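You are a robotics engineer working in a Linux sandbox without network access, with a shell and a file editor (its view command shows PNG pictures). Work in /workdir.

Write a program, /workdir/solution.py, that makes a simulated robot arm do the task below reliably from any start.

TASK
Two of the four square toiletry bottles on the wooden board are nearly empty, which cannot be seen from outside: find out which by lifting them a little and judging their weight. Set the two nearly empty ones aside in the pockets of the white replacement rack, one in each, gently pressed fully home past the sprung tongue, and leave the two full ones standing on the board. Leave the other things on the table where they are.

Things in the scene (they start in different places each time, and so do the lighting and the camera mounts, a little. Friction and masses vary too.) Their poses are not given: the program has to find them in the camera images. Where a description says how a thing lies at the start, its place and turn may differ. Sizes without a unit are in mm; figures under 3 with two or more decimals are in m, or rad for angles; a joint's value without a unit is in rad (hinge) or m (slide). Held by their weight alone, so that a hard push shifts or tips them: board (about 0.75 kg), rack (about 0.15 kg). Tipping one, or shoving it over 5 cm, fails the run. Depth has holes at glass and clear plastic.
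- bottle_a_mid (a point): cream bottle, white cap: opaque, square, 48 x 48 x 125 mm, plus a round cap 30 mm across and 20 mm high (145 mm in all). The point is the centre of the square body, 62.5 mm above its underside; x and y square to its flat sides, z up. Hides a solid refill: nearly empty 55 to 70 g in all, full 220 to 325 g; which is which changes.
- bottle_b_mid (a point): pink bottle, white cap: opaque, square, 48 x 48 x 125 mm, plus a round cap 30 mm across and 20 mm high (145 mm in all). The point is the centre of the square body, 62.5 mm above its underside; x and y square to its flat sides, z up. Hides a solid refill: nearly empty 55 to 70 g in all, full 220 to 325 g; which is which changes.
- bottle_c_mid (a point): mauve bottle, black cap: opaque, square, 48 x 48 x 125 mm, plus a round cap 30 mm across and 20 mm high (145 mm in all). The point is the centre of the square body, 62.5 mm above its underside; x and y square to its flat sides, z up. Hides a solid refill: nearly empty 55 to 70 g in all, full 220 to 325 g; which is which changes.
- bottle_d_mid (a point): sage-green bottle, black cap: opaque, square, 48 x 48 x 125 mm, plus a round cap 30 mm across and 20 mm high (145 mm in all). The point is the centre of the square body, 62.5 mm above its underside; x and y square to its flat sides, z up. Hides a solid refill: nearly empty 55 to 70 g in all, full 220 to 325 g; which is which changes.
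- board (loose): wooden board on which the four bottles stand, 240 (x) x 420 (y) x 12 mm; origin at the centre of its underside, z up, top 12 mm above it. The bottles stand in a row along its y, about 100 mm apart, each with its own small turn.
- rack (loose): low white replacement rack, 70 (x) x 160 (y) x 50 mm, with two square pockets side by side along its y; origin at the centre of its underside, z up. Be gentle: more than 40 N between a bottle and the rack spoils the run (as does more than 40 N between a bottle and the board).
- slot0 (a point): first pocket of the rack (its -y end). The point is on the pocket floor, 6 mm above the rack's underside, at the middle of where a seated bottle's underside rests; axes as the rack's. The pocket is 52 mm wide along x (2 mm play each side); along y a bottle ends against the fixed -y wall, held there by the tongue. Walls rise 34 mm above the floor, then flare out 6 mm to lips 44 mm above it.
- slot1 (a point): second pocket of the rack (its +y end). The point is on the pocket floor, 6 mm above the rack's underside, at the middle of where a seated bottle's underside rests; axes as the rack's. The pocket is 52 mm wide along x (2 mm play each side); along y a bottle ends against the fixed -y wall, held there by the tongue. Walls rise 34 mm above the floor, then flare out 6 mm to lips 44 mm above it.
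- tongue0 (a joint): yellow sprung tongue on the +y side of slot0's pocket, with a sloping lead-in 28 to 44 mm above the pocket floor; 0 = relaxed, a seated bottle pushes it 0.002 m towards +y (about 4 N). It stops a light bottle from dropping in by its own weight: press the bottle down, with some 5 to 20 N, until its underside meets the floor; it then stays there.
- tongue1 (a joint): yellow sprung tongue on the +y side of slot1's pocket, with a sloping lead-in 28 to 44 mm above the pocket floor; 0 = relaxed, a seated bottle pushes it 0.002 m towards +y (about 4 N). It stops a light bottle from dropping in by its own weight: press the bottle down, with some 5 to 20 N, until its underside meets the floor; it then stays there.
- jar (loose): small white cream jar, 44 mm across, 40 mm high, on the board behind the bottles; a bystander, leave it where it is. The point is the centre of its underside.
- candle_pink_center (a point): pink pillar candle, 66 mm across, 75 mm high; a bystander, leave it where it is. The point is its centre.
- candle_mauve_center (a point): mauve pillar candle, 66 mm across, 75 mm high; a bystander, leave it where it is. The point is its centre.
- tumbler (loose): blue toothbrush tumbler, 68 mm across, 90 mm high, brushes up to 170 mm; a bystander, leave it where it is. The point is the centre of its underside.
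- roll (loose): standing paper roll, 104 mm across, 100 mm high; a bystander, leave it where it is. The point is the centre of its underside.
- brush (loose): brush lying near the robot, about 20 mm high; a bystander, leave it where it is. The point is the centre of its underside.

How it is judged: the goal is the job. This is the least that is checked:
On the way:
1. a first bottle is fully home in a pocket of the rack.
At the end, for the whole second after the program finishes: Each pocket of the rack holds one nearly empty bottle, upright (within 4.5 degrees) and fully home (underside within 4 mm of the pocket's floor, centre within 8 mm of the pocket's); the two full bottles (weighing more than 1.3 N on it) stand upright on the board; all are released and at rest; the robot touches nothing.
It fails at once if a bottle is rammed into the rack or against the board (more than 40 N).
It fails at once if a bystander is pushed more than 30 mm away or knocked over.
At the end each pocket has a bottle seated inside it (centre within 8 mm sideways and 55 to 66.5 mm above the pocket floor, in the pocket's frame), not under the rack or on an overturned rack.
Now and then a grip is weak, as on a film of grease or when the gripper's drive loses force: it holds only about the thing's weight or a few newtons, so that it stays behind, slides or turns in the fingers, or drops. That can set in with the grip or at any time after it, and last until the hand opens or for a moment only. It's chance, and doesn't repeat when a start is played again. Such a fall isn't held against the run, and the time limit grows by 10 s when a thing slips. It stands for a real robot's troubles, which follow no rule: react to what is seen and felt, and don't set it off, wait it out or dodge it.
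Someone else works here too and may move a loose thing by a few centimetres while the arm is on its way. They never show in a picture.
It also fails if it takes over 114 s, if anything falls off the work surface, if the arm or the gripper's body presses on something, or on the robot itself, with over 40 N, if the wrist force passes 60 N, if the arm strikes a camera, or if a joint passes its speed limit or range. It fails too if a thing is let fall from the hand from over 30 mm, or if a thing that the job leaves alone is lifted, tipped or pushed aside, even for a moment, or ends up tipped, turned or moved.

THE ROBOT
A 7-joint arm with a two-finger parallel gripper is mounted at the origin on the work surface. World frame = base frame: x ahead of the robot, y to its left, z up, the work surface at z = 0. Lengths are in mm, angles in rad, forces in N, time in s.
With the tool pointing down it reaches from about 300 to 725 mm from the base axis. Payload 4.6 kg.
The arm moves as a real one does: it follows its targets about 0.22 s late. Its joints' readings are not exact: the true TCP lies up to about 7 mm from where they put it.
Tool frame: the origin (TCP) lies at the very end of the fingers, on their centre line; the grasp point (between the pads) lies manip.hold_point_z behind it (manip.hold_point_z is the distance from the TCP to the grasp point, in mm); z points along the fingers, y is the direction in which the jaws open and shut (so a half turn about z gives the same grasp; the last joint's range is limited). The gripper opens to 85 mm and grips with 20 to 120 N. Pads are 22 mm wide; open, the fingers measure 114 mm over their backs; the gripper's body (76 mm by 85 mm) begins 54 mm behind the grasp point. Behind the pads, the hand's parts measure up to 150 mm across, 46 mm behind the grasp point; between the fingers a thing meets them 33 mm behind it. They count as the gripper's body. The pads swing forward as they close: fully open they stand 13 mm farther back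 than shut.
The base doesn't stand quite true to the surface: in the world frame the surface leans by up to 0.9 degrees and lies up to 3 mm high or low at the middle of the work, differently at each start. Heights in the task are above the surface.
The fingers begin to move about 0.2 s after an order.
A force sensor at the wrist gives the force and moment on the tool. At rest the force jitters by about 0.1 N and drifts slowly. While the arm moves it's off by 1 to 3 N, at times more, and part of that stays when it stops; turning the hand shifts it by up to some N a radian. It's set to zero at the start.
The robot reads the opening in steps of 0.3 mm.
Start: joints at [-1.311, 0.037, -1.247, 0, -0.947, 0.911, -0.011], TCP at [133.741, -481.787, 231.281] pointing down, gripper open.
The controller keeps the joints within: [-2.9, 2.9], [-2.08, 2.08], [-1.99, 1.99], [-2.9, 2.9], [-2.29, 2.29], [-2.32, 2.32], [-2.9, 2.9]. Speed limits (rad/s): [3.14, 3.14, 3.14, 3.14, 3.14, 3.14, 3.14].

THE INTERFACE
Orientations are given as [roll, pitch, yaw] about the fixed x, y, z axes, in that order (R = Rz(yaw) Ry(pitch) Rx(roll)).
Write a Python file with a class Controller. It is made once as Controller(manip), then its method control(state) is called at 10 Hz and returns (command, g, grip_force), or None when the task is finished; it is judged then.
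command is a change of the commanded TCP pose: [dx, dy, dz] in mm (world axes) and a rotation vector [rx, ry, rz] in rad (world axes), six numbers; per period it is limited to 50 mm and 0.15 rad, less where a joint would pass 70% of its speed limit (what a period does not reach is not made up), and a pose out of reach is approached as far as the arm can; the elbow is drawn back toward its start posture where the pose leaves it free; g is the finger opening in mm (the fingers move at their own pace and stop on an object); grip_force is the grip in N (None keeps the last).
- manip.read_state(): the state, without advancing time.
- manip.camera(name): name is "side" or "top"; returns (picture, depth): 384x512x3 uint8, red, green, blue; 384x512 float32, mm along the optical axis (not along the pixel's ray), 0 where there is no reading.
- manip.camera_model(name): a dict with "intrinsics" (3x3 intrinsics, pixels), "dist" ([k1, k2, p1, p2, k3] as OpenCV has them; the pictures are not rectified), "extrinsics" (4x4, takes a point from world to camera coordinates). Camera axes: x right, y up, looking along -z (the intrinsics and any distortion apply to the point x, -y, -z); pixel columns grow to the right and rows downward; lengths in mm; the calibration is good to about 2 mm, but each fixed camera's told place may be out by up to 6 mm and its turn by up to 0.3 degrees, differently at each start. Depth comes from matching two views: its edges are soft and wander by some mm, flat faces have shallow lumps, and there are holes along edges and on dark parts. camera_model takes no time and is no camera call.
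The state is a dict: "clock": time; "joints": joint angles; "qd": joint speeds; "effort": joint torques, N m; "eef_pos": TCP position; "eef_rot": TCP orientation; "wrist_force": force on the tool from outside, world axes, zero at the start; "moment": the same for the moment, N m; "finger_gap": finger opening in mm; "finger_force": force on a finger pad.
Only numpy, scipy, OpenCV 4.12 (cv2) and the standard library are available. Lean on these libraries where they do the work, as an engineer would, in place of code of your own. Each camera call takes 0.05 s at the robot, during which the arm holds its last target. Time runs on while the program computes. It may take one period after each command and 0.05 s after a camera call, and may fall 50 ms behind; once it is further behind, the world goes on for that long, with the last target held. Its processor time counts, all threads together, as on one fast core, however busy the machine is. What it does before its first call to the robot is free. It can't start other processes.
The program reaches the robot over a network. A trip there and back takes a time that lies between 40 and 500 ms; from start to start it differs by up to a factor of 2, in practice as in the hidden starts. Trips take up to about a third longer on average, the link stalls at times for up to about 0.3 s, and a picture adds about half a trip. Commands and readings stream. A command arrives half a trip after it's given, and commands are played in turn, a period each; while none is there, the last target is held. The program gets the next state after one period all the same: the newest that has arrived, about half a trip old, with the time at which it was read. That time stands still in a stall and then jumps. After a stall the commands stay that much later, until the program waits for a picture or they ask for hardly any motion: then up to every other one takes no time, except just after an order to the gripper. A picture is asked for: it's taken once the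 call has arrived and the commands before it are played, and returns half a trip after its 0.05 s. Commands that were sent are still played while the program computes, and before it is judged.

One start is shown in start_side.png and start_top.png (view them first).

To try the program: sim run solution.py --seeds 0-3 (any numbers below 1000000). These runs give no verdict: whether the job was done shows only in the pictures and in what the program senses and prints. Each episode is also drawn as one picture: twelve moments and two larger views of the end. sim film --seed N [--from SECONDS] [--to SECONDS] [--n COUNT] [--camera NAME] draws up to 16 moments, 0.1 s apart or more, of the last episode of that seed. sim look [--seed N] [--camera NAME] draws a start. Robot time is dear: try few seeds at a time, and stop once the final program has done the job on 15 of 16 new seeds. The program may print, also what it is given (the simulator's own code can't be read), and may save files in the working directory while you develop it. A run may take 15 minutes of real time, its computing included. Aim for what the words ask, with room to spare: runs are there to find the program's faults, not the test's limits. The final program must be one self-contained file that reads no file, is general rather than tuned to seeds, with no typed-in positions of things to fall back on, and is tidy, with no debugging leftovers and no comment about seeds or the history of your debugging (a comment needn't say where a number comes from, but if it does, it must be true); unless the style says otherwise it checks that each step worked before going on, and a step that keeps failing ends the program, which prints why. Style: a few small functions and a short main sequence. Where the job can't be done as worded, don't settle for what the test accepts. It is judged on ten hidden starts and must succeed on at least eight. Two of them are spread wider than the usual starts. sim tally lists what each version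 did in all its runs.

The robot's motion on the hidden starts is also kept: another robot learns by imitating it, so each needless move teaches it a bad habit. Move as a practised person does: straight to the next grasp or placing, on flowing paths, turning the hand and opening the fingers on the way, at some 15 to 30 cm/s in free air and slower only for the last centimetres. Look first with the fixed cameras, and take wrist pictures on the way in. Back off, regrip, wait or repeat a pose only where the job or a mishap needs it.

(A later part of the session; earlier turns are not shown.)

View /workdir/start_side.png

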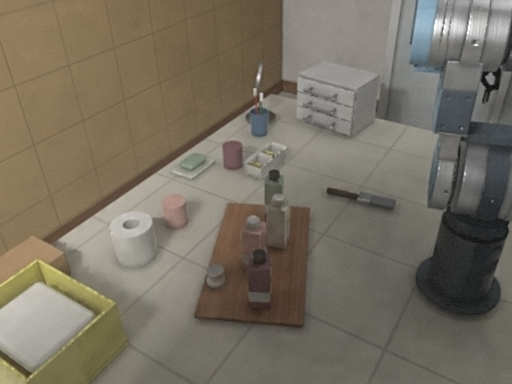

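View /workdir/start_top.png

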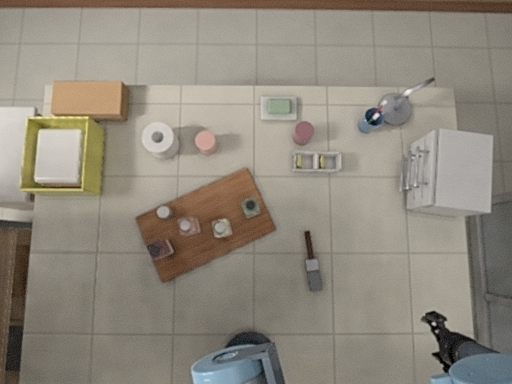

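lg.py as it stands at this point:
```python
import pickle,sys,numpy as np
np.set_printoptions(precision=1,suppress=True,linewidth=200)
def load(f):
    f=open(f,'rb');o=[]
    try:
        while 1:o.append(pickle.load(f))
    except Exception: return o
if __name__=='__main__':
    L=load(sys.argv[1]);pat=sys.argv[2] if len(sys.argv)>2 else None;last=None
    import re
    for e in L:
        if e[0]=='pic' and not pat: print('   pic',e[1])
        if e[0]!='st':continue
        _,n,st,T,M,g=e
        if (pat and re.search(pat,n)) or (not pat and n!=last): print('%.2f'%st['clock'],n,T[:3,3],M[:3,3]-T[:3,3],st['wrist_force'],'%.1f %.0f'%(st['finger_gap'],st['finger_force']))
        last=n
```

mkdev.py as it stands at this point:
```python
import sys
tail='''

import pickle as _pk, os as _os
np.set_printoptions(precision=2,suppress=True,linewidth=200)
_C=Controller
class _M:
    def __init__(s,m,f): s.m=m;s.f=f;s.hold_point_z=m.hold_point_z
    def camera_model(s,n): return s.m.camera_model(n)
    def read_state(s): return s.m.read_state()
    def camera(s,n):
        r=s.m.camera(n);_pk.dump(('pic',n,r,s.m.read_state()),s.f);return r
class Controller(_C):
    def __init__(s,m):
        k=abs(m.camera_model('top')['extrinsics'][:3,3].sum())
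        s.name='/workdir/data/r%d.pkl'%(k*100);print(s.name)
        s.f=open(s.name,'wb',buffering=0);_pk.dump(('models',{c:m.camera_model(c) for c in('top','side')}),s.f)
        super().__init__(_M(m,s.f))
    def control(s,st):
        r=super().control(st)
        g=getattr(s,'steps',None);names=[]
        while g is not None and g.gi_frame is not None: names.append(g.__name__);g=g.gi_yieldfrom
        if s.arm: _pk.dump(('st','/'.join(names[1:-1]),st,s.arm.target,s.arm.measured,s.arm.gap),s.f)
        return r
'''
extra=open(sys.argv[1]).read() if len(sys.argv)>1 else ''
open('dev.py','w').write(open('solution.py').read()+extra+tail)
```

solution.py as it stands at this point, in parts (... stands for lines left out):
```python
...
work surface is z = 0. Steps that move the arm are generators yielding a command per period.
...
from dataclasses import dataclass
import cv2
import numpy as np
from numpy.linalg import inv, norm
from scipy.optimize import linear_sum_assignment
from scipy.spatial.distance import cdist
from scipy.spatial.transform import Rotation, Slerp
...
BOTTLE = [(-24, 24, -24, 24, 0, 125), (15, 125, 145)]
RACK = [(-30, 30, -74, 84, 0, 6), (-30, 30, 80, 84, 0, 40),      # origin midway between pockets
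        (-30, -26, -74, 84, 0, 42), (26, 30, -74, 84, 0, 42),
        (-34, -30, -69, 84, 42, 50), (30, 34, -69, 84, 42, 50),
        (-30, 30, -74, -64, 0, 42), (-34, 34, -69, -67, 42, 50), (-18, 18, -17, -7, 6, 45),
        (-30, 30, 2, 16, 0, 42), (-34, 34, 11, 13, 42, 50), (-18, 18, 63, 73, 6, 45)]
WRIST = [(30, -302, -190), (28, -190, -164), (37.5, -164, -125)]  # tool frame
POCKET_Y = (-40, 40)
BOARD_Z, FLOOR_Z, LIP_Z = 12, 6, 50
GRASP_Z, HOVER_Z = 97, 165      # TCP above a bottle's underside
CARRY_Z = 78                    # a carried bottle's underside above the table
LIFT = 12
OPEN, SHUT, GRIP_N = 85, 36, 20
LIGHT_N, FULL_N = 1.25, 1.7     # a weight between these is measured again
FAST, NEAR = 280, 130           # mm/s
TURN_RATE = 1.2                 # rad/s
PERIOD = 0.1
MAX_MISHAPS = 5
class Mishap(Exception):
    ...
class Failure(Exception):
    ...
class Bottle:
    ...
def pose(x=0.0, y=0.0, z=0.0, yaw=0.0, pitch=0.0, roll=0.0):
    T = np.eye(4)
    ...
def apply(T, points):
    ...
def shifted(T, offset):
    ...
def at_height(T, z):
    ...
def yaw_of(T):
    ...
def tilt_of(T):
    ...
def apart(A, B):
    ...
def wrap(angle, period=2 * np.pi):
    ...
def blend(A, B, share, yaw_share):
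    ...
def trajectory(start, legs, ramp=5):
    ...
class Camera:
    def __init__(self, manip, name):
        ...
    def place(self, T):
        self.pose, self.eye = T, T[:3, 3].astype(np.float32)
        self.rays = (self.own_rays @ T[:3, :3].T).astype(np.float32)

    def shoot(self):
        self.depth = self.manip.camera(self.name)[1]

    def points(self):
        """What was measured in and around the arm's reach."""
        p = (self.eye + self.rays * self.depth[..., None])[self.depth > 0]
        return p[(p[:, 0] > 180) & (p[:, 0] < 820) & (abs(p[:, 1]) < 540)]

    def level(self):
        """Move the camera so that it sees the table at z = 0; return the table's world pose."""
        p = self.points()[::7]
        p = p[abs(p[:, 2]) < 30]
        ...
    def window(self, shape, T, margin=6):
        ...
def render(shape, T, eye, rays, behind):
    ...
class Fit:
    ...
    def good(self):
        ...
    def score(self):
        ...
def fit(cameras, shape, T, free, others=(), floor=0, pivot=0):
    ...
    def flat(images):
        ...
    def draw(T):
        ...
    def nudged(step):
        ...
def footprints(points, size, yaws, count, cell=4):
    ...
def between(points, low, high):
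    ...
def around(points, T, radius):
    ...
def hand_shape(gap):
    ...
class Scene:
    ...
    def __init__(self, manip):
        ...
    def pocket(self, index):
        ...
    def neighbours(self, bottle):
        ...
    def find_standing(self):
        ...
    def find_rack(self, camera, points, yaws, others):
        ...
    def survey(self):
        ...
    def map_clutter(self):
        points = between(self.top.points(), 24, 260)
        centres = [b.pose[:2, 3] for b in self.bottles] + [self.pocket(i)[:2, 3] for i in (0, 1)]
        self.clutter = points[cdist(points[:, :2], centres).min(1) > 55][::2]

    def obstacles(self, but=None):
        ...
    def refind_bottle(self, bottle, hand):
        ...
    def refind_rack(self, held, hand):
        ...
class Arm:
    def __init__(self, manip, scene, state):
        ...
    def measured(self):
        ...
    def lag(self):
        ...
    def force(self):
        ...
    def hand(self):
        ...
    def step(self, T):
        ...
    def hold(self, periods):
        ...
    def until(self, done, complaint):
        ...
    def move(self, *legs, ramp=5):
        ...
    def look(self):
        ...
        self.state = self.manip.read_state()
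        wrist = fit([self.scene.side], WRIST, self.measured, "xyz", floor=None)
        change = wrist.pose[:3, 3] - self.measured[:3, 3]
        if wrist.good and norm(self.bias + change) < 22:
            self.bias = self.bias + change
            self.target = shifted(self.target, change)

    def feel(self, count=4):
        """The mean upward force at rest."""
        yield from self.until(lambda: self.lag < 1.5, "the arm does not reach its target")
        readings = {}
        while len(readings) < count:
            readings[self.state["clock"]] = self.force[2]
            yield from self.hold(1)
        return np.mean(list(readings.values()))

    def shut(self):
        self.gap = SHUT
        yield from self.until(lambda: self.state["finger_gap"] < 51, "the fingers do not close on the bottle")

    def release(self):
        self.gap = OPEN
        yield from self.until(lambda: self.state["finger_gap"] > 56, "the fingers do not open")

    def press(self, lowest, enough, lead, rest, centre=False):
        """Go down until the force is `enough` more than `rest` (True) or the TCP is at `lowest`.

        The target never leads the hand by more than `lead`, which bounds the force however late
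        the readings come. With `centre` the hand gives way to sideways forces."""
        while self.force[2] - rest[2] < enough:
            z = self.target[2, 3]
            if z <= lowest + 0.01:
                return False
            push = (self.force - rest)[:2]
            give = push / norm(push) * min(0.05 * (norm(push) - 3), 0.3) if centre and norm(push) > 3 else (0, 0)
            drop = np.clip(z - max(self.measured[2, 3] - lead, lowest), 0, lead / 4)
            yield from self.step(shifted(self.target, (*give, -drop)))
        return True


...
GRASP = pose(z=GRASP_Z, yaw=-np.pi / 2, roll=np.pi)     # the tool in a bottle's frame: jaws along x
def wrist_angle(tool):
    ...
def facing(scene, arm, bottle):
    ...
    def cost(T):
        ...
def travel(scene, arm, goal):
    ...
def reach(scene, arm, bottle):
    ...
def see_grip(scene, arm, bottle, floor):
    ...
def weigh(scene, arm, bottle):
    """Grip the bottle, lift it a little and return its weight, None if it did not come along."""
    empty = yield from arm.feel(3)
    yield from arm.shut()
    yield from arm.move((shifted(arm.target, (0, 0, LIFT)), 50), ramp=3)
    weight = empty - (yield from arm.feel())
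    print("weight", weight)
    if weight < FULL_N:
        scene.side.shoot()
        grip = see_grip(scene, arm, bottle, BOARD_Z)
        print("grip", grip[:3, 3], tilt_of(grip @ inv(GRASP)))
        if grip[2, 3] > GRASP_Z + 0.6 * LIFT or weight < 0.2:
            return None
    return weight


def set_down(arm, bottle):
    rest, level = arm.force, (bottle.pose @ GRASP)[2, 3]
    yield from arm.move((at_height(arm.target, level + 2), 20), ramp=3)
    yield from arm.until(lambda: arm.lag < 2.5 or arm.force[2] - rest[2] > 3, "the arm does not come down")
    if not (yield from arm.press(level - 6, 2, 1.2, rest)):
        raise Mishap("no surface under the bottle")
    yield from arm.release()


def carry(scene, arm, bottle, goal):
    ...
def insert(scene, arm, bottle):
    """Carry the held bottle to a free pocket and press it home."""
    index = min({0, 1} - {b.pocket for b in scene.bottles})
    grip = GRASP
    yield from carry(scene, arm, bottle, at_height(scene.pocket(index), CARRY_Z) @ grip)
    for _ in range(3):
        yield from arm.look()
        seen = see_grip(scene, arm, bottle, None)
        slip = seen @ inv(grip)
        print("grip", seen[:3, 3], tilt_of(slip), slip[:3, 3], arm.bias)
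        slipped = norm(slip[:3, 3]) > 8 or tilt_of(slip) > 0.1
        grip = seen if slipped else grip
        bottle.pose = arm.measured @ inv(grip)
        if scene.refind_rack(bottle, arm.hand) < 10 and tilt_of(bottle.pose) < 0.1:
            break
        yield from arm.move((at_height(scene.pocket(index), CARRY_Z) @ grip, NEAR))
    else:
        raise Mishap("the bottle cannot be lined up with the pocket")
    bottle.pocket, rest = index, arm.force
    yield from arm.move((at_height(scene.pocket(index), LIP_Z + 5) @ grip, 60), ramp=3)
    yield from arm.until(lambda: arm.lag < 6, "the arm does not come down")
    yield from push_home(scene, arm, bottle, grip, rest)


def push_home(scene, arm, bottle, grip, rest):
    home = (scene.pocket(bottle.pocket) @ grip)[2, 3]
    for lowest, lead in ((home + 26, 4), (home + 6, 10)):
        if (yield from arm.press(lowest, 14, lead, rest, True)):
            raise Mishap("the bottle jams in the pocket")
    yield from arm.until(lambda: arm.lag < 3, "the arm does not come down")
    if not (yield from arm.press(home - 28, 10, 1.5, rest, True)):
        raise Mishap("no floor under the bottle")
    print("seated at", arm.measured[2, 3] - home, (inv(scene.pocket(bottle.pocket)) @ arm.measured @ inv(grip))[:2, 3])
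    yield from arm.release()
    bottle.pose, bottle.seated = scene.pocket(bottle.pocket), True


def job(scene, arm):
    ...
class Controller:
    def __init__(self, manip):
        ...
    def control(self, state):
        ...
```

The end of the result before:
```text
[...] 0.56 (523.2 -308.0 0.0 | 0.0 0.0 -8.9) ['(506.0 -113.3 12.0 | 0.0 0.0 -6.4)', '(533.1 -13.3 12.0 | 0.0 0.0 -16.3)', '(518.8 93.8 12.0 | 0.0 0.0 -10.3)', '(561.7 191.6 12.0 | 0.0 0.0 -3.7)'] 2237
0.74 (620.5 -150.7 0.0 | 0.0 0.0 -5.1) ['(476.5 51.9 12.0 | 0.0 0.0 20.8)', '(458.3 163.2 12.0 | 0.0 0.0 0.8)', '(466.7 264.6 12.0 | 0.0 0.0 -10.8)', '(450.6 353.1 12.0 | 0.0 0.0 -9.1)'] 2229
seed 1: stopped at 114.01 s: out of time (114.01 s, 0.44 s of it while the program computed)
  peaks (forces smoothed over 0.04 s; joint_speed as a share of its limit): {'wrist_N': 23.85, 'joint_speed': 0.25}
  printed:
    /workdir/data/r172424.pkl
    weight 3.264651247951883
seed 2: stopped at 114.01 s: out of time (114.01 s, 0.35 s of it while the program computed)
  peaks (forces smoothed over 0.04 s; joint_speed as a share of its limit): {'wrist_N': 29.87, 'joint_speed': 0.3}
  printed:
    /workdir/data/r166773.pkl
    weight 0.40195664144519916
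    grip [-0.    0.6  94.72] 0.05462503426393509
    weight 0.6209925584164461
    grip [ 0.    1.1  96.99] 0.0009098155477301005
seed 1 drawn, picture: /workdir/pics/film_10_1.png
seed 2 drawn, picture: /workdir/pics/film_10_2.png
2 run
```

```bash
cd /workdir; python3 lg.py data/r172424.pkl;python3 lg.py data/r172424.pkl '^press|^hold' | head -50;  python3 lg.py data/r166773.pkl;python3 lg.py data/r166773.pkl '^press|^hold' | head -130
```

```text
   pic top
   pic side
0.00 reach/travel/move [ 130.3 -482.2  226.9] [ 0.   0.  -3.9] [0. 0. 0.] 85.4 0
4.79 reach/look/hold [681.   58.9 177. ] [-3.8 -4.1 48.9] [0.4 0.6 0.4] 84.9 0
   pic side
5.09 reach/move [676.5  58.7 180.5] [-0.3 -0.3  4.2] [ 0.3  0.7 -0.1] 84.9 0
6.53 weigh/feel/until/hold [680.5  58.7 109. ] [-0.1  0.2 16.7] [ 0.7  0.8 -0.2] 84.9 0
7.03 weigh/feel/hold [680.5  58.7 109. ] [ 0.4 -0.1  0.8] [ 0.9  0.7 -0. ] 84.9 0
7.33 weigh/shut/until/hold [680.5  58.7 109. ] [-0.2 -0.2 -0.1] [0.6 0.6 0.1] 84.9 0
8.03 weigh/move [680.5  58.7 110.7] [ 0.2 -0.2 -1.3] [0.8 1.2 0.2] 48.3 20
8.53 weigh/feel/until/hold [680.5  58.7 121. ] [-0.  -0.2 -9.5] [ 0.4  0.6 -3.1] 48.3 21
8.93 weigh/feel/hold [680.5  58.7 121. ] [ 0.1 -0.2 -0.7] [ 0.2  0.6 -3.1] 48.3 21
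9.32 move [680.5  58.7 120.6] [-0.  -0.2  0.6] [ 0.5  0.6 -3.1] 48.3 21
10.32 hold [680.5  58.7 111. ] [-0.1 -0.2  3.1] [ 0.8  0.4 -2.8] 48.3 21
10.82 press [680.5  58.7 110.5] [ 0.1 -0.2  0.9] [ 0.5  0.7 -3. ] 48.3 21
10.32 hold [680.5  58.7 111. ] [-0.1 -0.2  3.1] [ 0.8  0.4 -2.8] 48.3 21
10.43 hold [680.5  58.7 111. ] [-0.1 -0.2  1.8] [ 0.6  0.7 -2.8] 48.3 21
10.53 hold [680.5  58.7 111. ] [-0.1 -0.2  1. ] [ 0.4  0.5 -3. ] 48.3 21
10.62 hold [680.5  58.7 111. ] [-0.1 -0.2  0.6] [ 0.8  0.6 -3.1] 48.3 21
10.72 hold [680.5  58.7 111. ] [ 0.  -0.2  0.4] [ 0.6  0.5 -3.2] 48.3 21
10.82 press [680.5  58.7 110.5] [ 0.1 -0.2  0.9] [ 0.5  0.7 -3. ] 48.3 21
10.93 press [680.5  58.7 110. ] [ 0.2 -0.2  1.3] [ 0.7  0.6 -2.9] 48.3 21
11.03 press [680.5  58.7 109.5] [ 0.2 -0.2  1.8] [ 0.8  0.7 -2.9] 48.3 21
11.13 press [680.5  58.7 109.2] [ 0.1 -0.2  2. ] [ 0.6  0.7 -2.7] 48.3 21
11.23 press [680.5  58.7 109.1] [ 0.1 -0.2  2. ] [ 0.6  0.5 -2.8] 48.3 21
11.33 press [680.5  58.7 108.7] [ 0.1 -0.2  2. ] [ 0.6  0.8 -2.9] 48.3 21
11.43 press [680.5  58.7 108.3] [ 0.1 -0.2  2. ] [ 0.9  0.7 -3.1] 48.3 21
11.53 press [680.5  58.7 107.8] [ 0.  -0.2  2. ] [ 0.8  0.4 -2.9] 48.3 21
11.62 press [680.5  58.7 107.6] [ 0.  -0.2  2. ] [ 0.6  0.5 -3.1] 48.3 21
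11.72 press [680.5  58.7 107.4] [ 0.1 -0.2  2. ] [ 0.5  0.6 -0.1] 48.3 21
11.83 press [680.5  58.7 107.2] [ 0.2 -0.2  2. ] [1.4 1.1 3.5] 48.3 21
11.93 press [680.5  58.7 107. ] [ 0.4 -0.1  2. ] [0.8 1.  6.6] 48.1 21
12.03 press [680.5  58.7 106.9] [ 0.5 -0.1  2. ] [ 0.4 -0.1  9.8] 48.1 22
12.12 press [680.5  58.7 106.8] [ 0.6 -0.1  2. ] [ 0.3 -0.  11.4] 48.1 21
12.22 press [680.5  58.7 106.8] [ 0.7 -0.1  2. ] [-1.1 -0.  14.9] 48.1 21
12.32 press [680.5  58.7 106.8] [ 0.7 -0.1  2. ] [-2.   0.1 17.6] 48.1 21
12.43 press [680.5  58.7 106.7] [ 0.9 -0.1  2. ] [-1.7  0.2 17.6] 48.1 19
12.53 press [680.5  58.7 106.7] [ 0.9 -0.1  2. ] [-1.7  0.3 18.5] 48.1 19
12.62 press [680.5  58.7 106.7] [ 0.9 -0.1  2. ] [-2.1  0.3 20.3] 48.1 20
12.73 press [680.5  58.7 106.7] [ 0.9 -0.1  2. ] [-2.4  0.2 21.5] 48.1 20
12.82 press [680.5  58.7 106.7] [ 1.1 -0.1  2. ] [-0.5  0.8 17.8] 48.1 18
12.93 press [680.5  58.7 106.6] [ 1.1 -0.1  2. ] [-1.4  0.5 19.3] 48.1 18
13.03 press [680.5  58.7 106.6] [ 1.1 -0.1  2. ] [-1.4  0.8 19.4] 48.1 18
13.12 press [680.5  58.7 106.6] [ 1.1 -0.1  2. ] [-1.2  0.8 20.2] 48.1 19
13.22 press [680.5  58.7 106.6] [ 1.1 -0.1  2. ] [-1.5  0.6 20.6] 48.1 19
13.33 press [680.5  58.7 106.6] [ 1.1 -0.1  2. ] [-1.6  0.7 21.6] 48.1 19
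13.43 press [680.5  58.7 106.6] [ 1.1 -0.1  2. ] [-1.4  0.6 21.8] 48.1 19
13.53 press [680.5  58.7 106.6] [ 1.1 -0.1  2. ] [-1.6  0.6 22.9] 48.1 19
13.62 press [680.5  58.7 106.6] [ 1.1 -0.1  2. ] [-1.3  0.6 23.2] 48.1 19
13.73 press [680.5  58.7 106.6] [ 1.1 -0.1  2. ] [-1.7  0.5 23.7] 48.1 19
13.82 press [680.5  58.7 106.6] [ 1.2 -0.1  2. ] [-0.9  0.9 17.3] 48.1 18
13.93 press [680.5  58.7 106.5] [ 1.1 -0.1  2. ] [-0.5  1.1 17.7] 48.1 18
14.03 press [680.5  58.7 106.5] [ 1.1 -0.1  2. ] [-0.4  1.2 17.5] 48.1 18
14.12 press [680.5  58.7 106.5] [ 1.1 -0.1  2. ] [-0.3  1.1 17.7] 48.1 18
14.22 press [680.5  58.7 106.5] [ 1.1 -0.1  2. ] [-0.7  1.  18.8] 48.1 18
14.32 press [680.5  58.7 106.5] [ 1.1 -0.1  2. ] [-0.7  1.  19.3] 48.1 18
14.43 press [680.5  58.7 106.5] [ 1.1 -0.1  2. ] [-0.8  0.9 19.5] 48.1 18
14.53 press [680.5  58.7 106.5] [ 1.  -0.1  2. ] [-0.7  0.7 17.7] 48.1 19
14.62 press [680.5  58.7 106.5] [ 1.1 -0.1  2. ] [-0.8  0.7 17.6] 48.1 19
14.73 press [680.5  58.7 106.5] [ 1.  -0.1  2. ] [-0.9  1.  17.7] 48.1 19
14.83 press [680.5  58.7 106.5] [ 1.  -0.1  2. ] [-0.8  0.8 17.7] 48.1 19
14.93 press [680.5  58.7 106.5] [ 1.1 -0.1  2. ] [-1.   0.5 18.3] 48.1 19
15.03 press [680.5  58.7 106.5] [ 1.1 -0.1  2. ] [-1.   0.7 19.1] 48.1 19
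15.13 press [680.5  58.7 106.5] [ 1.1 -0.1  2. ] [-1.   0.7 19.1] 48.1 19
15.22 press [680.5  58.7 106.5] [ 1.1 -0.1  2. ] [-1.   0.8 19.3] 48.1 19
   pic top
   pic side
0.00 reach/travel/move [ 135.4 -478.9  241.4] [ 0.   0.  -3.9] [0. 0. 0.] 85.4 0
4.08 reach/look/hold [472.5  14.3 177. ] [-1.6 -2.6 37.5] [ 0.2 -1.1 -0.5] 84.9 0
   pic side
4.38 reach/move [472.9  17.7 181.8] [0.  0.1 4. ] [-0.6 -0.5 -0.3] 84.9 0
5.80 weigh/feel/until/hold [473.1  14.5 109. ] [ 0.1 -0.1 16.8] [-0.  -0.5 -0.2] 84.9 0
6.20 weigh/feel/hold [473.1  14.5 109. ] [ 0.1 -0.3  1.2] [ 0.  -0.3 -0.1] 84.9 0
6.50 weigh/shut/until/hold [473.1  14.5 109. ] [ 0.1 -0.3  0.4] [-0.3 -0.7 -0.2] 84.9 0
7.20 weigh/move [473.1  14.5 110.7] [ 0.2 -0.2 -1.5] [-0.4 -1.1  4.8] 48.1 20
7.70 weigh/feel/until/hold [473.1  14.5 121. ] [-0.2 -0.1 -9.4] [-0.2 -0.1 -1. ] 48.1 21
8.00 weigh/feel/hold [473.1  14.5 121. ] [ 0.1 -0.  -1.3] [-0.1 -0.5 -0.4] 48.1 21
   pic side
8.40 move [473.1  14.5 120.6] [-0.  -0.   0.5] [-0.2 -0.4 -0.7] 48.1 21
9.72 hold [473.1  14.5 111. ] [-0.  -0.3  2.8] [-0.2 -0.7 -0.8] 48.1 21
10.22 press [473.1  14.5 110.5] [ 0.  -0.3  0.8] [-0.2 -0.5 -0.8] 48.1 21
15.12 release/until/hold [473.1  14.5 105.8] [ 1.1 -0.2  2. ] [-6.  -0.6 29.4] 47.8 20
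15.62 reach/travel/move [473.1  14.5 109.7] [ 0.2 -0.2 -3.5] [-0.4 -0.5  0.2] 63.3 0
16.82 reach/look/hold [455.  112.4 177. ] [  7.6 -37.2  -1.5] [-1.1 -0.5  0.5] 84.9 0
   pic side
17.12 reach/move [455.1 111.2 171.9] [ 0.2 -0.8  3.7] [-0.4  0.4 -0.1] 84.9 0
18.45 weigh/feel/until/hold [454.4 112.5 109. ] [ 0.  -0.2 18.6] [-0.1  0.1 -0.1] 84.9 0
18.85 weigh/feel/hold [454.4 112.5 109. ] [ 0.  -0.2  1.4] [-0.2 -0.5 -0.1] 84.9 0
19.15 weigh/shut/until/hold [454.4 112.5 109. ] [ 0.1 -0.2  0.4] [-0.5 -0.5  0.2] 84.9 0
19.84 weigh/move [454.4 112.5 110.7] [ 0.3 -0.2 -1.4] [-0.  -1.   6.6] 48.3 19
20.35 weigh/feel/until/hold [454.4 112.5 121. ] [  0.   -0.2 -10. ] [-0.4 -0.8 -0.9] 48.3 20
20.75 weigh/feel/hold [454.4 112.5 121. ] [ 0.1 -0.1 -0.5] [-0.5 -0.3 -0.7] 48.3 20
   pic side
21.15 move [454.4 112.5 120.6] [-0.  -0.1  0.6] [-0.5 -0.6 -0.9] 48.3 20
22.47 hold [454.4 112.5 111. ] [-0.  -0.3  2.9] [-0.4 -0.7 -0.8] 48.3 20
22.97 press [454.4 112.5 110.5] [ 0.  -0.3  0.8] [-0.4 -0.7 -0.4] 48.3 20
9.72 hold [473.1  14.5 111. ] [-0.  -0.3  2.8] [-0.2 -0.7 -0.8] 48.1 21
9.82 hold [473.1  14.5 111. ] [ 0.  -0.3  1.7] [-0.1 -0.5 -0.6] 48.1 21
9.93 hold [473.1  14.5 111. ] [ 0.  -0.3  0.9] [-0.4 -0.6 -0.6] 48.1 21
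10.02 hold [473.1  14.5 111. ] [ 0.  -0.3  0.5] [-0.3 -0.5 -0.7] 48.1 21
10.12 hold [473.1  14.5 111. ] [ 0.  -0.3  0.4] [-0.3 -0.6 -0.4] 48.1 21
10.22 press [473.1  14.5 110.5] [ 0.  -0.3  0.8] [-0.2 -0.5 -0.8] 48.1 21
10.32 press [473.1  14.5 110. ] [ 0.  -0.3  1.3] [-0.2 -0.5 -0.8] 48.1 21
10.42 press [473.1  14.5 109.5] [ 0.  -0.3  1.8] [-0.4 -0.3 -0.5] 48.1 21
10.53 press [473.1  14.5 109.2] [ 0.  -0.3  2. ] [-0.3 -0.4 -0.9] 48.1 21
10.62 press [473.1  14.5 109. ] [ 0.  -0.3  2. ] [-0.2 -0.3 -0.5] 48.1 21
10.72 press [473.1  14.5 108.6] [ 0.  -0.3  2. ] [-0.1 -0.1 -0.6] 48.1 21
10.82 press [473.1  14.5 108.2] [ 0.  -0.3  2. ] [-0.2 -0.4 -0.6] 48.1 21
10.93 press [473.1  14.5 107.8] [ 0.  -0.3  2. ] [-0.2 -0.7 -0.4] 48.1 21
11.03 press [473.1  14.5 107.5] [ 0.  -0.3  2. ] [-0.2 -0.4 -0.3] 48.1 21
11.12 press [473.1  14.5 107.2] [ 0.  -0.2  2. ] [-0.5  0.   2.9] 48.1 21
11.22 press [473.1  14.5 107.1] [ 0.1 -0.2  2. ] [-2.4  0.1 10. ] 48.1 21
11.32 press [473.1  14.5 107.1] [ 0.2 -0.2  2. ] [-2.8  0.3  8.4] 48.1 20
11.42 press [473.1  14.5 107. ] [ 0.6 -0.2  2. ] [-3.7  0.1 18.1] 48.1 20
11.52 press [473.1  14.5 106.9] [ 0.7 -0.2  2. ] [-3.2  0.1 18.9] 48.1 19
11.62 press [473.1  14.5 106.8] [ 0.9 -0.2  2. ] [-3.8 -0.3 21.9] 47.8 20
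11.72 press [473.1  14.5 106.8] [ 0.9 -0.2  2. ] [-4.5 -0.4 23.6] 47.8 20
11.82 press [473.1  14.5 106.6] [ 0.8 -0.2  2. ] [-4.2 -1.1 20.1] 47.8 19
11.93 press [473.1  14.5 106.5] [ 0.9 -0.2  2. ] [-3.8 -1.  20.3] 47.8 19
12.03 press [473.1  14.5 106.5] [ 0.9 -0.2  2. ] [-4.3 -0.9 21.9] 47.8 20
12.12 press [473.1  14.5 106.4] [ 0.9 -0.2  2. ] [-4.3 -1.  22.3] 47.8 20
12.22 press [473.1  14.5 106.4] [ 1.  -0.2  2. ] [-2.9 -1.1 19.1] 47.8 20
12.32 press [473.1  14.5 106.4] [ 1.  -0.2  2. ] [-4.9 -0.9 24.5] 47.8 20
12.42 press [473.1  14.5 106.4] [ 1.  -0.2  2. ] [-4.7 -0.8 25.9] 47.8 20
12.53 press [473.1  14.5 106.2] [ 1.  -0.2  2. ] [-4.6 -1.  24.5] 47.8 20
12.62 press [473.1  14.5 106.2] [ 1.  -0.2  2. ] [-4.7 -0.8 24.4] 47.8 20
12.72 press [473.1  14.5 106.2] [ 1.  -0.2  2. ] [-4.8 -0.8 25.3] 47.8 20
12.82 press [473.1  14.5 106.2] [ 1.1 -0.2  2. ] [-1.8 -0.9 15.7] 47.8 19
12.93 press [473.1  14.5 106.1] [ 1.  -0.2  2. ] [-5.2 -0.8 26.8] 47.8 20
13.03 press [473.1  14.5 106.1] [ 1.  -0.2  2. ] [-5.2 -0.8 27. ] 47.8 20
13.12 press [473.1  14.5 106.1] [ 1.1 -0.2  2. ] [-5.5 -0.8 26.9] 47.8 20
13.22 press [473.1  14.5 106.1] [ 1.1 -0.2  2. ] [-5.5 -0.8 27.1] 47.8 20
13.32 press [473.1  14.5 106.1] [ 1.1 -0.2  2. ] [-5.4 -0.8 27. ] 47.8 20
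13.43 press [473.1  14.5 106. ] [ 1.1 -0.2  2. ] [-2.3 -1.1 19. ] 47.8 19
13.53 press [473.1  14.5 105.9] [ 1.1 -0.2  2. ] [-5.  -0.9 26. ] 47.8 20
13.62 press [473.1  14.5 105.9] [ 1.1 -0.2  2. ] [-5.1 -0.8 26. ] 47.8 20
13.72 press [473.1  14.5 105.9] [ 1.1 -0.2  2. ] [-5.1 -0.8 25.8] 47.8 20
13.82 press [473.1  14.5 105.9] [ 1.1 -0.2  2. ] [-5.  -0.9 26.2] 47.8 20
13.93 press [473.1  14.5 105.9] [ 1.1 -0.2  2. ] [-5.4 -0.6 28. ] 47.8 20
14.02 press [473.1  14.5 105.9] [ 1.1 -0.2  2. ] [-5.7 -1.  28.6] 47.8 20
14.12 press [473.1  14.5 105.8] [ 1.1 -0.2  2. ] [-5.2 -0.9 22.2] 47.8 20
14.22 press [473.1  14.5 105.8] [ 1.1 -0.2  2. ] [-5.  -0.9 26.2] 47.8 20
14.32 press [473.1  14.5 105.8] [ 1.1 -0.2  2. ] [-5.1 -0.6 26. ] 47.8 20
14.43 press [473.1  14.5 105.8] [ 1.1 -0.2  2. ] [-5.  -0.7 26.1] 47.8 20
14.53 press [473.1  14.5 105.8] [ 1.1 -0.2  2. ] [-5.1 -0.5 26. ] 47.8 20
14.62 press [473.1  14.5 105.8] [ 1.1 -0.2  2. ] [-5.3 -0.8 27.3] 47.8 20
14.72 press [473.1  14.5 105.8] [ 1.1 -0.2  2. ] [-5.4 -0.7 28.3] 47.8 20
14.82 press [473.1  14.5 105.8] [ 1.1 -0.2  2. ] [-5.6 -0.8 28.6] 47.8 20
14.92 press [473.1  14.5 105.8] [ 1.1 -0.2  2. ] [-5.7 -0.7 28.7] 47.8 20
15.03 press [473.1  14.5 105.8] [ 1.1 -0.2  2. ] [-5.9 -0.6 28.9] 47.8 20
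22.47 hold [454.4 112.5 111. ] [-0.  -0.3  2.9] [-0.4 -0.7 -0.8] 48.3 20
22.57 hold [454.4 112.5 111. ] [-0.  -0.3  1.7] [-0.4 -0.7 -0.7] 48.3 20
22.67 hold [454.4 112.5 111. ] [-0.  -0.3  0.9] [-0.5 -0.5 -0.6] 48.3 20
22.77 hold [454.4 112.5 111. ] [ 0.  -0.3  0.5] [-0.5 -0.8 -0.5] 48.3 20
22.86 hold [454.4 112.5 111. ] [ 0.  -0.3  0.4] [-0.5 -0.5 -0.4] 48.3 20
22.97 press [454.4 112.5 110.5] [ 0.  -0.3  0.8] [-0.4 -0.7 -0.4] 48.3 20
23.06 press [454.4 112.5 110. ] [ 0.  -0.3  1.3] [-0.6 -0.7 -0.4] 48.3 20
23.17 press [454.4 112.5 109.5] [ 0.1 -0.3  1.8] [-0.4 -0.7 -0.5] 48.3 20
23.27 press [454.4 112.5 109.2] [ 0.  -0.3  2. ] [-0.4 -0.6 -0.5] 48.3 20
23.37 press [454.4 112.5 109. ] [ 0.1 -0.3  2. ] [-0.5 -0.4  0. ] 48.3 20
23.47 press [454.4 112.5 108.6] [ 0.1 -0.3  2. ] [-0.6 -0.6 -0.4] 48.3 20
23.56 press [454.4 112.5 108.2] [ 0.  -0.3  2. ] [-0.3 -0.8 -0.4] 48.3 20
23.67 press [454.4 112.5 107.8] [ 0.  -0.3  2. ] [-0.6 -0.5 -0.4] 48.3 20
23.77 press [454.4 112.5 107.5] [ 0.  -0.3  2. ] [-0.6 -0.4 -0.2] 48.3 20
23.87 press [454.4 112.5 107.3] [ 0.2 -0.3  2. ] [-0.7 -0.9  3.5] 48.3 20
23.97 press [454.4 112.5 107.1] [ 0.3 -0.3  2. ] [-0.2 -2.3  7.5] 48.1 21
24.07 press [454.4 112.5 106.9] [ 0.6 -0.2  2. ] [ 0.5 -2.2  3.5] 48.1 20
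24.17 press [454.4 112.5 106.8] [ 0.7 -0.2  2. ] [ 0.  -4.3 14. ] 48.1 20
24.24 press [454.4 112.5 106.7] [ 0.8 -0.2  2. ] [-1.1 -4.2 16.2] 48.1 21
24.37 press [454.4 112.5 106.7] [ 0.9 -0.2  2. ] [-2.1 -4.  19.1] 48.1 20
24.46 press [454.4 112.5 106.6] [ 0.9 -0.2  2. ] [-2.6 -4.1 22.5] 48.1 20
24.57 press [454.4 112.5 106.4] [ 1.  -0.1  2. ] [-3.1 -1.  21.9] 47.8 20
24.67 press [454.4 112.5 106.3] [ 1.  -0.1  2. ] [-2.9 -1.3 20.8] 47.8 20
24.76 press [454.4 112.5 106.3] [ 1. -0.  2.] [-2.9 -1.2 21.7] 47.8 20
24.87 press [454.4 112.5 106.3] [ 1. -0.  2.] [-3.3 -1.3 19.7] 47.8 20
24.97 press [454.4 112.5 106.1] [1.1 0.  2. ] [-1.3 -0.3 13.3] 47.8 19
25.07 press [454.4 112.5 106.1] [1.1 0.  2. ] [-3.1 -0.8 21.8] 47.8 20
25.17 press [454.4 112.5 106.1] [1.1 0.  2. ] [-3.  -0.9 22.8] 47.8 20
25.27 press [454.4 112.5 106. ] [1.2 0.  2. ] [-3.2 -0.6 24. ] 47.8 20
25.37 press [454.4 112.5 106. ] [1.2 0.  2. ] [-3.4 -0.7 23.8] 47.8 20
25.47 press [454.4 112.5 105.8] [1.2 0.  2. ] [-0.6 -0.6 14.2] 47.8 19
25.56 press [454.4 112.5 105.8] [1.2 0.  2. ] [-3.6 -0.9 24.9] 47.8 20
25.67 press [454.4 112.5 105.8] [1.2 0.  2. ] [-3.5 -0.5 24.7] 47.8 20
25.77 press [454.4 112.5 105.8] [1.2 0.  2. ] [-3.5 -0.6 24.6] 47.8 20
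25.86 press [454.4 112.5 105.8] [1.2 0.1 2. ] [-0.1 -2.  18.7] 47.8 19
25.97 press [454.4 112.5 105.7] [1.3 0.1 2. ] [-4.2 -0.8 26.9] 47.8 20
26.07 press [454.4 112.5 105.7] [1.3 0.1 2. ] [-3.9 -0.8 26.8] 47.8 20
26.17 press [454.4 112.5 105.7] [1.2 0.1 2. ] [-3.8 -1.  26.6] 47.8 20
26.27 press [454.4 112.5 105.7] [1.3 0.1 2. ] [-4.1 -0.8 26.7] 47.8 20
26.37 press [454.4 112.5 105.5] [1.2 0.1 2. ] [-4.  -0.2 25.4] 47.8 20
26.47 press [454.4 112.5 105.5] [1.2 0.1 2. ] [-3.9 -0.5 26.3] 47.8 20
26.56 press [454.4 112.5 105.5] [1.2 0.1 2. ] [-3.8 -0.6 26.1] 47.8 20
26.67 press [454.4 112.5 105.5] [1.2 0.1 2. ] [-3.8 -0.8 26.1] 47.8 20
26.77 press [454.4 112.5 105.5] [1.2 0.1 2. ] [-4.  -0.7 26.3] 47.8 20
26.87 press [454.4 112.5 105.4] [1.3 0.1 2. ] [-3.4 -1.2 25.7] 47.8 20
26.97 press [454.4 112.5 105.4] [1.3 0.1 2. ] [-3.6 -1.1 25.9] 47.8 20
27.07 press [454.4 112.5 105.4] [1.3 0.1 2. ] [-3.7 -1.1 25.9] 47.8 20
27.17 press [454.4 112.5 105.4] [1.3 0.1 2. ] [-3.5 -1.2 26. ] 47.8 20
27.27 press [454.4 112.5 105.4] [1.3 0.1 2. ] [-3.7 -1.1 26. ] 47.8 20
27.37 press [454.4 112.5 105.4] [1.3 0.1 2. ] [-4.3 -0.9 27.8] 47.8 20
27.46 press [454.4 112.5 105.4] [1.3 0.1 2. ] [-4.2 -1.1 27.9] 47.8 20
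27.57 press [454.4 112.5 105.4] [1.3 0.1 2. ] [-4.3 -1.3 28. ] 47.8 20
27.67 press [454.4 112.5 105.4] [1.3 0.1 2. ] [-4.  -1.  28.1] 47.8 20
27.76 press [454.4 112.5 105.4] [1.3 0.1 2. ] [-4.2 -1.  28.1] 47.8 20
27.87 press [454.4 112.5 105.4] [1.3 0.1 2. ] [-4.1 -1.  28.2] 47.8 20
27.97 press [454.4 112.5 105.4] [1.3 0.1 2. ] [-4.2 -0.9 28.3] 47.8 20
28.07 press [454.4 112.5 105.4] [1.3 0.1 2. ] [-4.6 -1.2 29. ] 47.8 20
28.17 press [454.4 112.5 105.4] [1.3 0.1 2. ] [-4.4 -1.  28.7] 47.8 20
28.27 press [454.4 112.5 105.4] [1.3 0.1 2. ] [-4.7 -0.9 28.7] 47.8 20
28.36 press [454.4 112.5 105.4] [1.3 0.1 2. ] [-4.7 -1.  28.7] 47.8 20
28.47 press [454.4 112.5 105.4] [1.3 0.1 2. ] [-4.6 -1.3 28.6] 47.8 20
28.57 press [454.4 112.5 105.4] [1.3 0.1 2. ] [-4.6 -1.2 28.8] 47.8 20
28.67 press [454.4 112.5 105.4] [1.3 0.1 2. ] [-4.5 -0.9 28.8] 47.8 20
28.77 press [454.4 112.5 105.4] [1.3 0.1 2. ] [-4.5 -1.  29. ] 47.8 20
28.87 press [454.4 112.5 105.4] [1.3 0.1 2. ] [-4.3 -1.1 28.8] 47.8 20
28.97 press [454.4 112.5 105.4] [1.3 0.1 2. ] [-4.6 -1.2 28.8] 47.8 20
29.07 press [454.4 112.5 105.2] [1.2 0.1 2. ] [-3.9 -0.4 26.7] 47.8 20
29.17 press [454.4 112.5 105.2] [1.3 0.1 2. ] [-4.2 -0.3 26.9] 47.8 20
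29.27 press [454.4 112.5 105.2] [1.3 0.1 2. ] [-4.1 -0.5 26.9] 47.8 20
29.37 press [454.4 112.5 105.2] [1.3 0.1 2. ] [-4.  -0.4 26.8] 47.8 20
29.47 press [454.4 112.5 105.2] [1.2 0.1 2. ] [-4.  -0.5 26.9] 47.8 20
29.56 press [454.4 112.5 105.2] [1.3 0.1 2. ] [-4.1 -0.4 27.2] 47.8 20
29.67 press [454.4 112.5 105.1] [1.3 0.1 2. ] [-4.1 -0.8 28. ] 47.8 20
29.76 press [454.4 112.5 105.1] [1.3 0.1 2. ] [-4.4 -0.8 28. ] 47.8 20
29.87 press [454.4 112.5 105.1] [1.3 0.1 2. ] [-4.3 -0.8 28.1] 47.8 20
29.97 press [454.4 112.5 105.1] [1.3 0.1 2. ] [-4.4 -0.9 28.2] 47.8 20
Traceback (most recent call last):
  File "/workdir/lg.py", line 15, in <module>
    if (pat and re.search(pat,n)) or (not pat and n!=last): print('%.2f'%st['clock'],n,T[:3,3],M[:3,3]-T[:3,3],st['wrist_force'],'%.1f %.0f'%(st['finger_gap'],st['finger_force']))
                                                            ~~~~~^^^^^^^^^^^^^^^^^^^^^^^^^^^^^^^^^^^^^^^^^^^^^^^^^^^^^^^^^^^^^^^^^^^^^^^^^^^^^^^^^^^^^^^^^^^^^^^^^^^^^^^^^^^^^^^^^^
BrokenPipeError: [Errno 32] Broken pipe
Traceback (most recent call last):
  File "/workdir/lg.py", line 15, in <module>
    if (pat and re.search(pat,n)) or (not pat and n!=last): print('%.2f'%st['clock'],n,T[:3,3],M[:3,3]-T[:3,3],st['wrist_force'],'%.1f %.0f'%(st['finger_gap'],st['finger_force']))
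                                                            ~~~~~^^^^^^^^^^^^^^^^^^^^^^^^^^^^^^^^^^^^^^^^^^^^^^^^^^^^^^^^^^^^^^^^^^^^^^^^^^^^^^^^^^^^^^^^^^^^^^^^^^^^^^^^^^^^^^^^^^
BrokenPipeError: [Errno 32] Broken pipe
```

```bash
cd /workdir; python3 - <<'E'
s=open('solution.py').read()
def rep(a,b):
    global s
    assert s.count(a)==1,a
    s=s.replace(a,b)
rep('''    def points(self):
        """What was measured in and around the arm's reach."""
        p = (self.eye + self.rays * self.depth[..., None])[self.depth > 0]
''','''    def points(self, max_step=np.inf):
        """What was measured in and around the arm's reach, off depth edges above `max_step`."""
        step = cv2.morphologyEx(self.depth, cv2.MORPH_GRADIENT, np.ones((3, 3)))
        p = (self.eye + self.rays * self.depth[..., None])[(self.depth > 0) & (step < max_step)]
''')
rep('''        points = between(self.top.points(), 24, 260)
''','''        points = between(self.top.points(90), 24, 200)
        points = points[norm(points[:, :2], axis=1) > 260]
''')
rep('''    def feel(self, count=4):
        """The mean upward force at rest."""
        yield from self.until(lambda: self.lag < 1.5, "the arm does not reach its target")
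        readings = {}
        while len(readings) < count:
            readings[self.state["clock"]] = self.force[2]
            yield from self.hold(1)
        return np.mean(list(readings.values()))

    def shut(self):
        self.gap = SHUT
        yield from self.until(lambda: self.state["finger_gap"] < 51, "the fingers do not close on the bottle")
''','''    def settle(self, within=1.5):
        yield from self.until(lambda: self.lag < within, "the arm does not reach its target")

    def feel(self, count, valid=lambda: True):
        """The mean upward force over `count` readings, or over as many as are valid."""
        readings = {self.state["clock"]: self.force[2]}
        while len(readings) < count:
            yield from self.hold(1)
            if not valid():
                break
            readings[self.state["clock"]] = self.force[2]
        return np.mean(list(readings.values()))

    def shut(self):
        """Close on a bottle; return the upward force felt before the fingers touched it."""
        yield from self.settle()
        self.gap = SHUT
        empty = yield from self.feel(6, lambda: self.state["finger_gap"] > 68)
        yield from self.until(lambda: self.state["finger_gap"] < 52, "the fingers do not close on the bottle")
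        return empty
''')
rep('''        while self.force[2] - rest[2] < enough:
            z = self.target[2, 3]
''','''        for _ in range(150):
            z = self.target[2, 3]
            if self.force[2] - rest[2] > enough:
                return True
''')
rep('''(*give, -drop)))
        return True
''','''(*give, -drop)))
        return False
''')
rep('''    empty = yield from arm.feel(3)
    yield from arm.shut()
''','''    empty = yield from arm.shut()
''')
rep('''    weight = empty - (yield from arm.feel())
''','''    yield from arm.settle()
    weight = empty - (yield from arm.feel(5))
''')
rep("level + 2), 20)","level), 25)")
rep("arm.press(level - 6, 2, 1.2, rest)","arm.press(level - 8, 1.5, 1.5, rest)")
rep('''    yield from arm.until(lambda: arm.lag < 6, "the arm does not come down")
''','')
rep('''    yield from arm.until(lambda: arm.lag < 3, "the arm does not come down")
''','')
rep("((home + 26, 4), (home + 6, 10))","((home + 28, 5), (home + 5, 10))")
rep("home - 28, 10, 1.5","home - 28, 10, 1.8")
open('solution.py','w').write(s)
E
python3 mkdev.py; sim run dev.py --seeds 1-4
```

```text
seed 1: ran (55.99 s, 0.7 s of it while the program computed)
  peaks (forces smoothed over 0.04 s; joint_speed as a share of its limit): {'wrist_N': 17.36, 'joint_speed': 0.23}
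  printed:
    /workdir/data/r172424.pkl
    weight 3.2107674620341387
    weight 0.7233270091048348
    grip [-0.    2.25 94.46] 0.003530640410823819
    grip [-0.    1.88 99.74] 0.008334829362767523 [-0.    2.68  2.75] [-4.36  3.08  4.52]
    seated at -0.7830618021804128 [ 0.57 -0.48]
    weight 2.781123879927413
    weight 0.7835724521699345
    grip [ 0.    1.09 98.41] 0.006052913138636581
    grip [-0.   -0.67 90.45] 0.006610724956736939 [-0.   -1.31 -6.55] [-4.56  2.63  1.93]
    seated at -1.824983078121221 [ 0.41 -0.39]
seed 2: ran (39.28 s, 0.92 s of it while the program computed)
  peaks (forces smoothed over 0.04 s; joint_speed as a share of its limit): {'wrist_N': 25.0, 'joint_speed': 0.3}; upsets: ['rack was moved 19 mm at 9.4 s']
  printed:
    /workdir/data/r166773.pkl
    weight 0.8715275311537647
    grip [ -0.     0.58 100.41] 0.06316662510639186
    grip [ -0.     3.6  105.89] 0.012151257516486326 [-0.    4.78  8.89] [0.74 5.14 8.  ]
    grip [  0.     0.66 101.39] 0.028188988101284177 [ 0.   -5.92 -4.36] [-1.4   2.61  4.9 ]
    seated at -3.0803558117180927 [ 0.02 -0.33]
    weight 1.0144776780387925
    grip [-0.    1.18 96.13] 0.00451533679569284
    grip [-0.   -1.71 99.29] 0.02365156563900717 [-0.   -4.    2.31] [0.29 4.25 7.39]
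    seated at 2.4327674645773527 [ 0.7  -0.48]
seed 3: ran (52.47 s, 1.11 s of it while the program computed)
  peaks (forces smoothed over 0.04 s; joint_speed as a share of its limit): {'wrist_N': 25.79, 'joint_speed': 0.21}; upsets: ['rack was moved 25 mm at 2.5 s']
  printed:
    /workdir/data/r173490.pkl
    weight 1.0807213614046471
    grip [-0.    0.84 96.77] 0.030473388432308582
    grip [ 0.   -2.54 95.13] 0.002408211154705242 [ 0.   -2.31 -1.86] [-0.82  3.4   9.42]
    grip [ 0.   -2.27 96.09] 0.024278567634107403 [ 0.   -4.63 -0.88] [-0.65  2.81  9.68]
    seated at -1.3559633691253907 [-0.03 -0.33]
    weight 3.1418414019370244
    weight 0.7468351211535634
    grip [ 0.    0.54 95.48] 0.006892043183848756
    grip [ 0.   -2.35 95.35] 0.025504659087505484 [ 0.   -4.83 -1.62] [ 0.06  5.33 10.9 ]
    seated at -1.1150945254503313 [ 0.31 -0.5 ]
seed 4: ran (54.13 s, 0.85 s of it while the program computed)
  peaks (forces smoothed over 0.04 s; joint_speed as a share of its limit): {'wrist_N': 17.83, 'joint_speed': 0.26}
  printed:
    /workdir/data/r174127.pkl
    weight 0.8470348139978789
    grip [-0.    1.49 95.03] 0.041264437440519865
    grip [-0.    4.66 92.31] 0.01403056143496153 [-0.    3.3  -4.68] [-1.47  1.94  1.47]
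    seated at -0.4836531126778709 [ 0.14 -0.37]
    weight 2.75355877295562
    weight 2.87234677154026
    weight 0.6093502061664592
    grip [ 0.    1.67 97.74] 0.009477536899010834
    grip [ 0.   -0.32 95.21] 0.0175656735042069 [ 0.   -2.02 -1.77] [-0.89  0.93 -1.33]
    seated at 0.09049906771784322 [ 0.52 -0.49]
seed 1 drawn, picture: /workdir/pics/film_14_1.png
seed 2 drawn, picture: /workdir/pics/film_14_2.png
seed 3 drawn, picture: /workdir/pics/film_14_3.png
seed 4 drawn, picture: /workdir/pics/film_14_4.png
4 run
```

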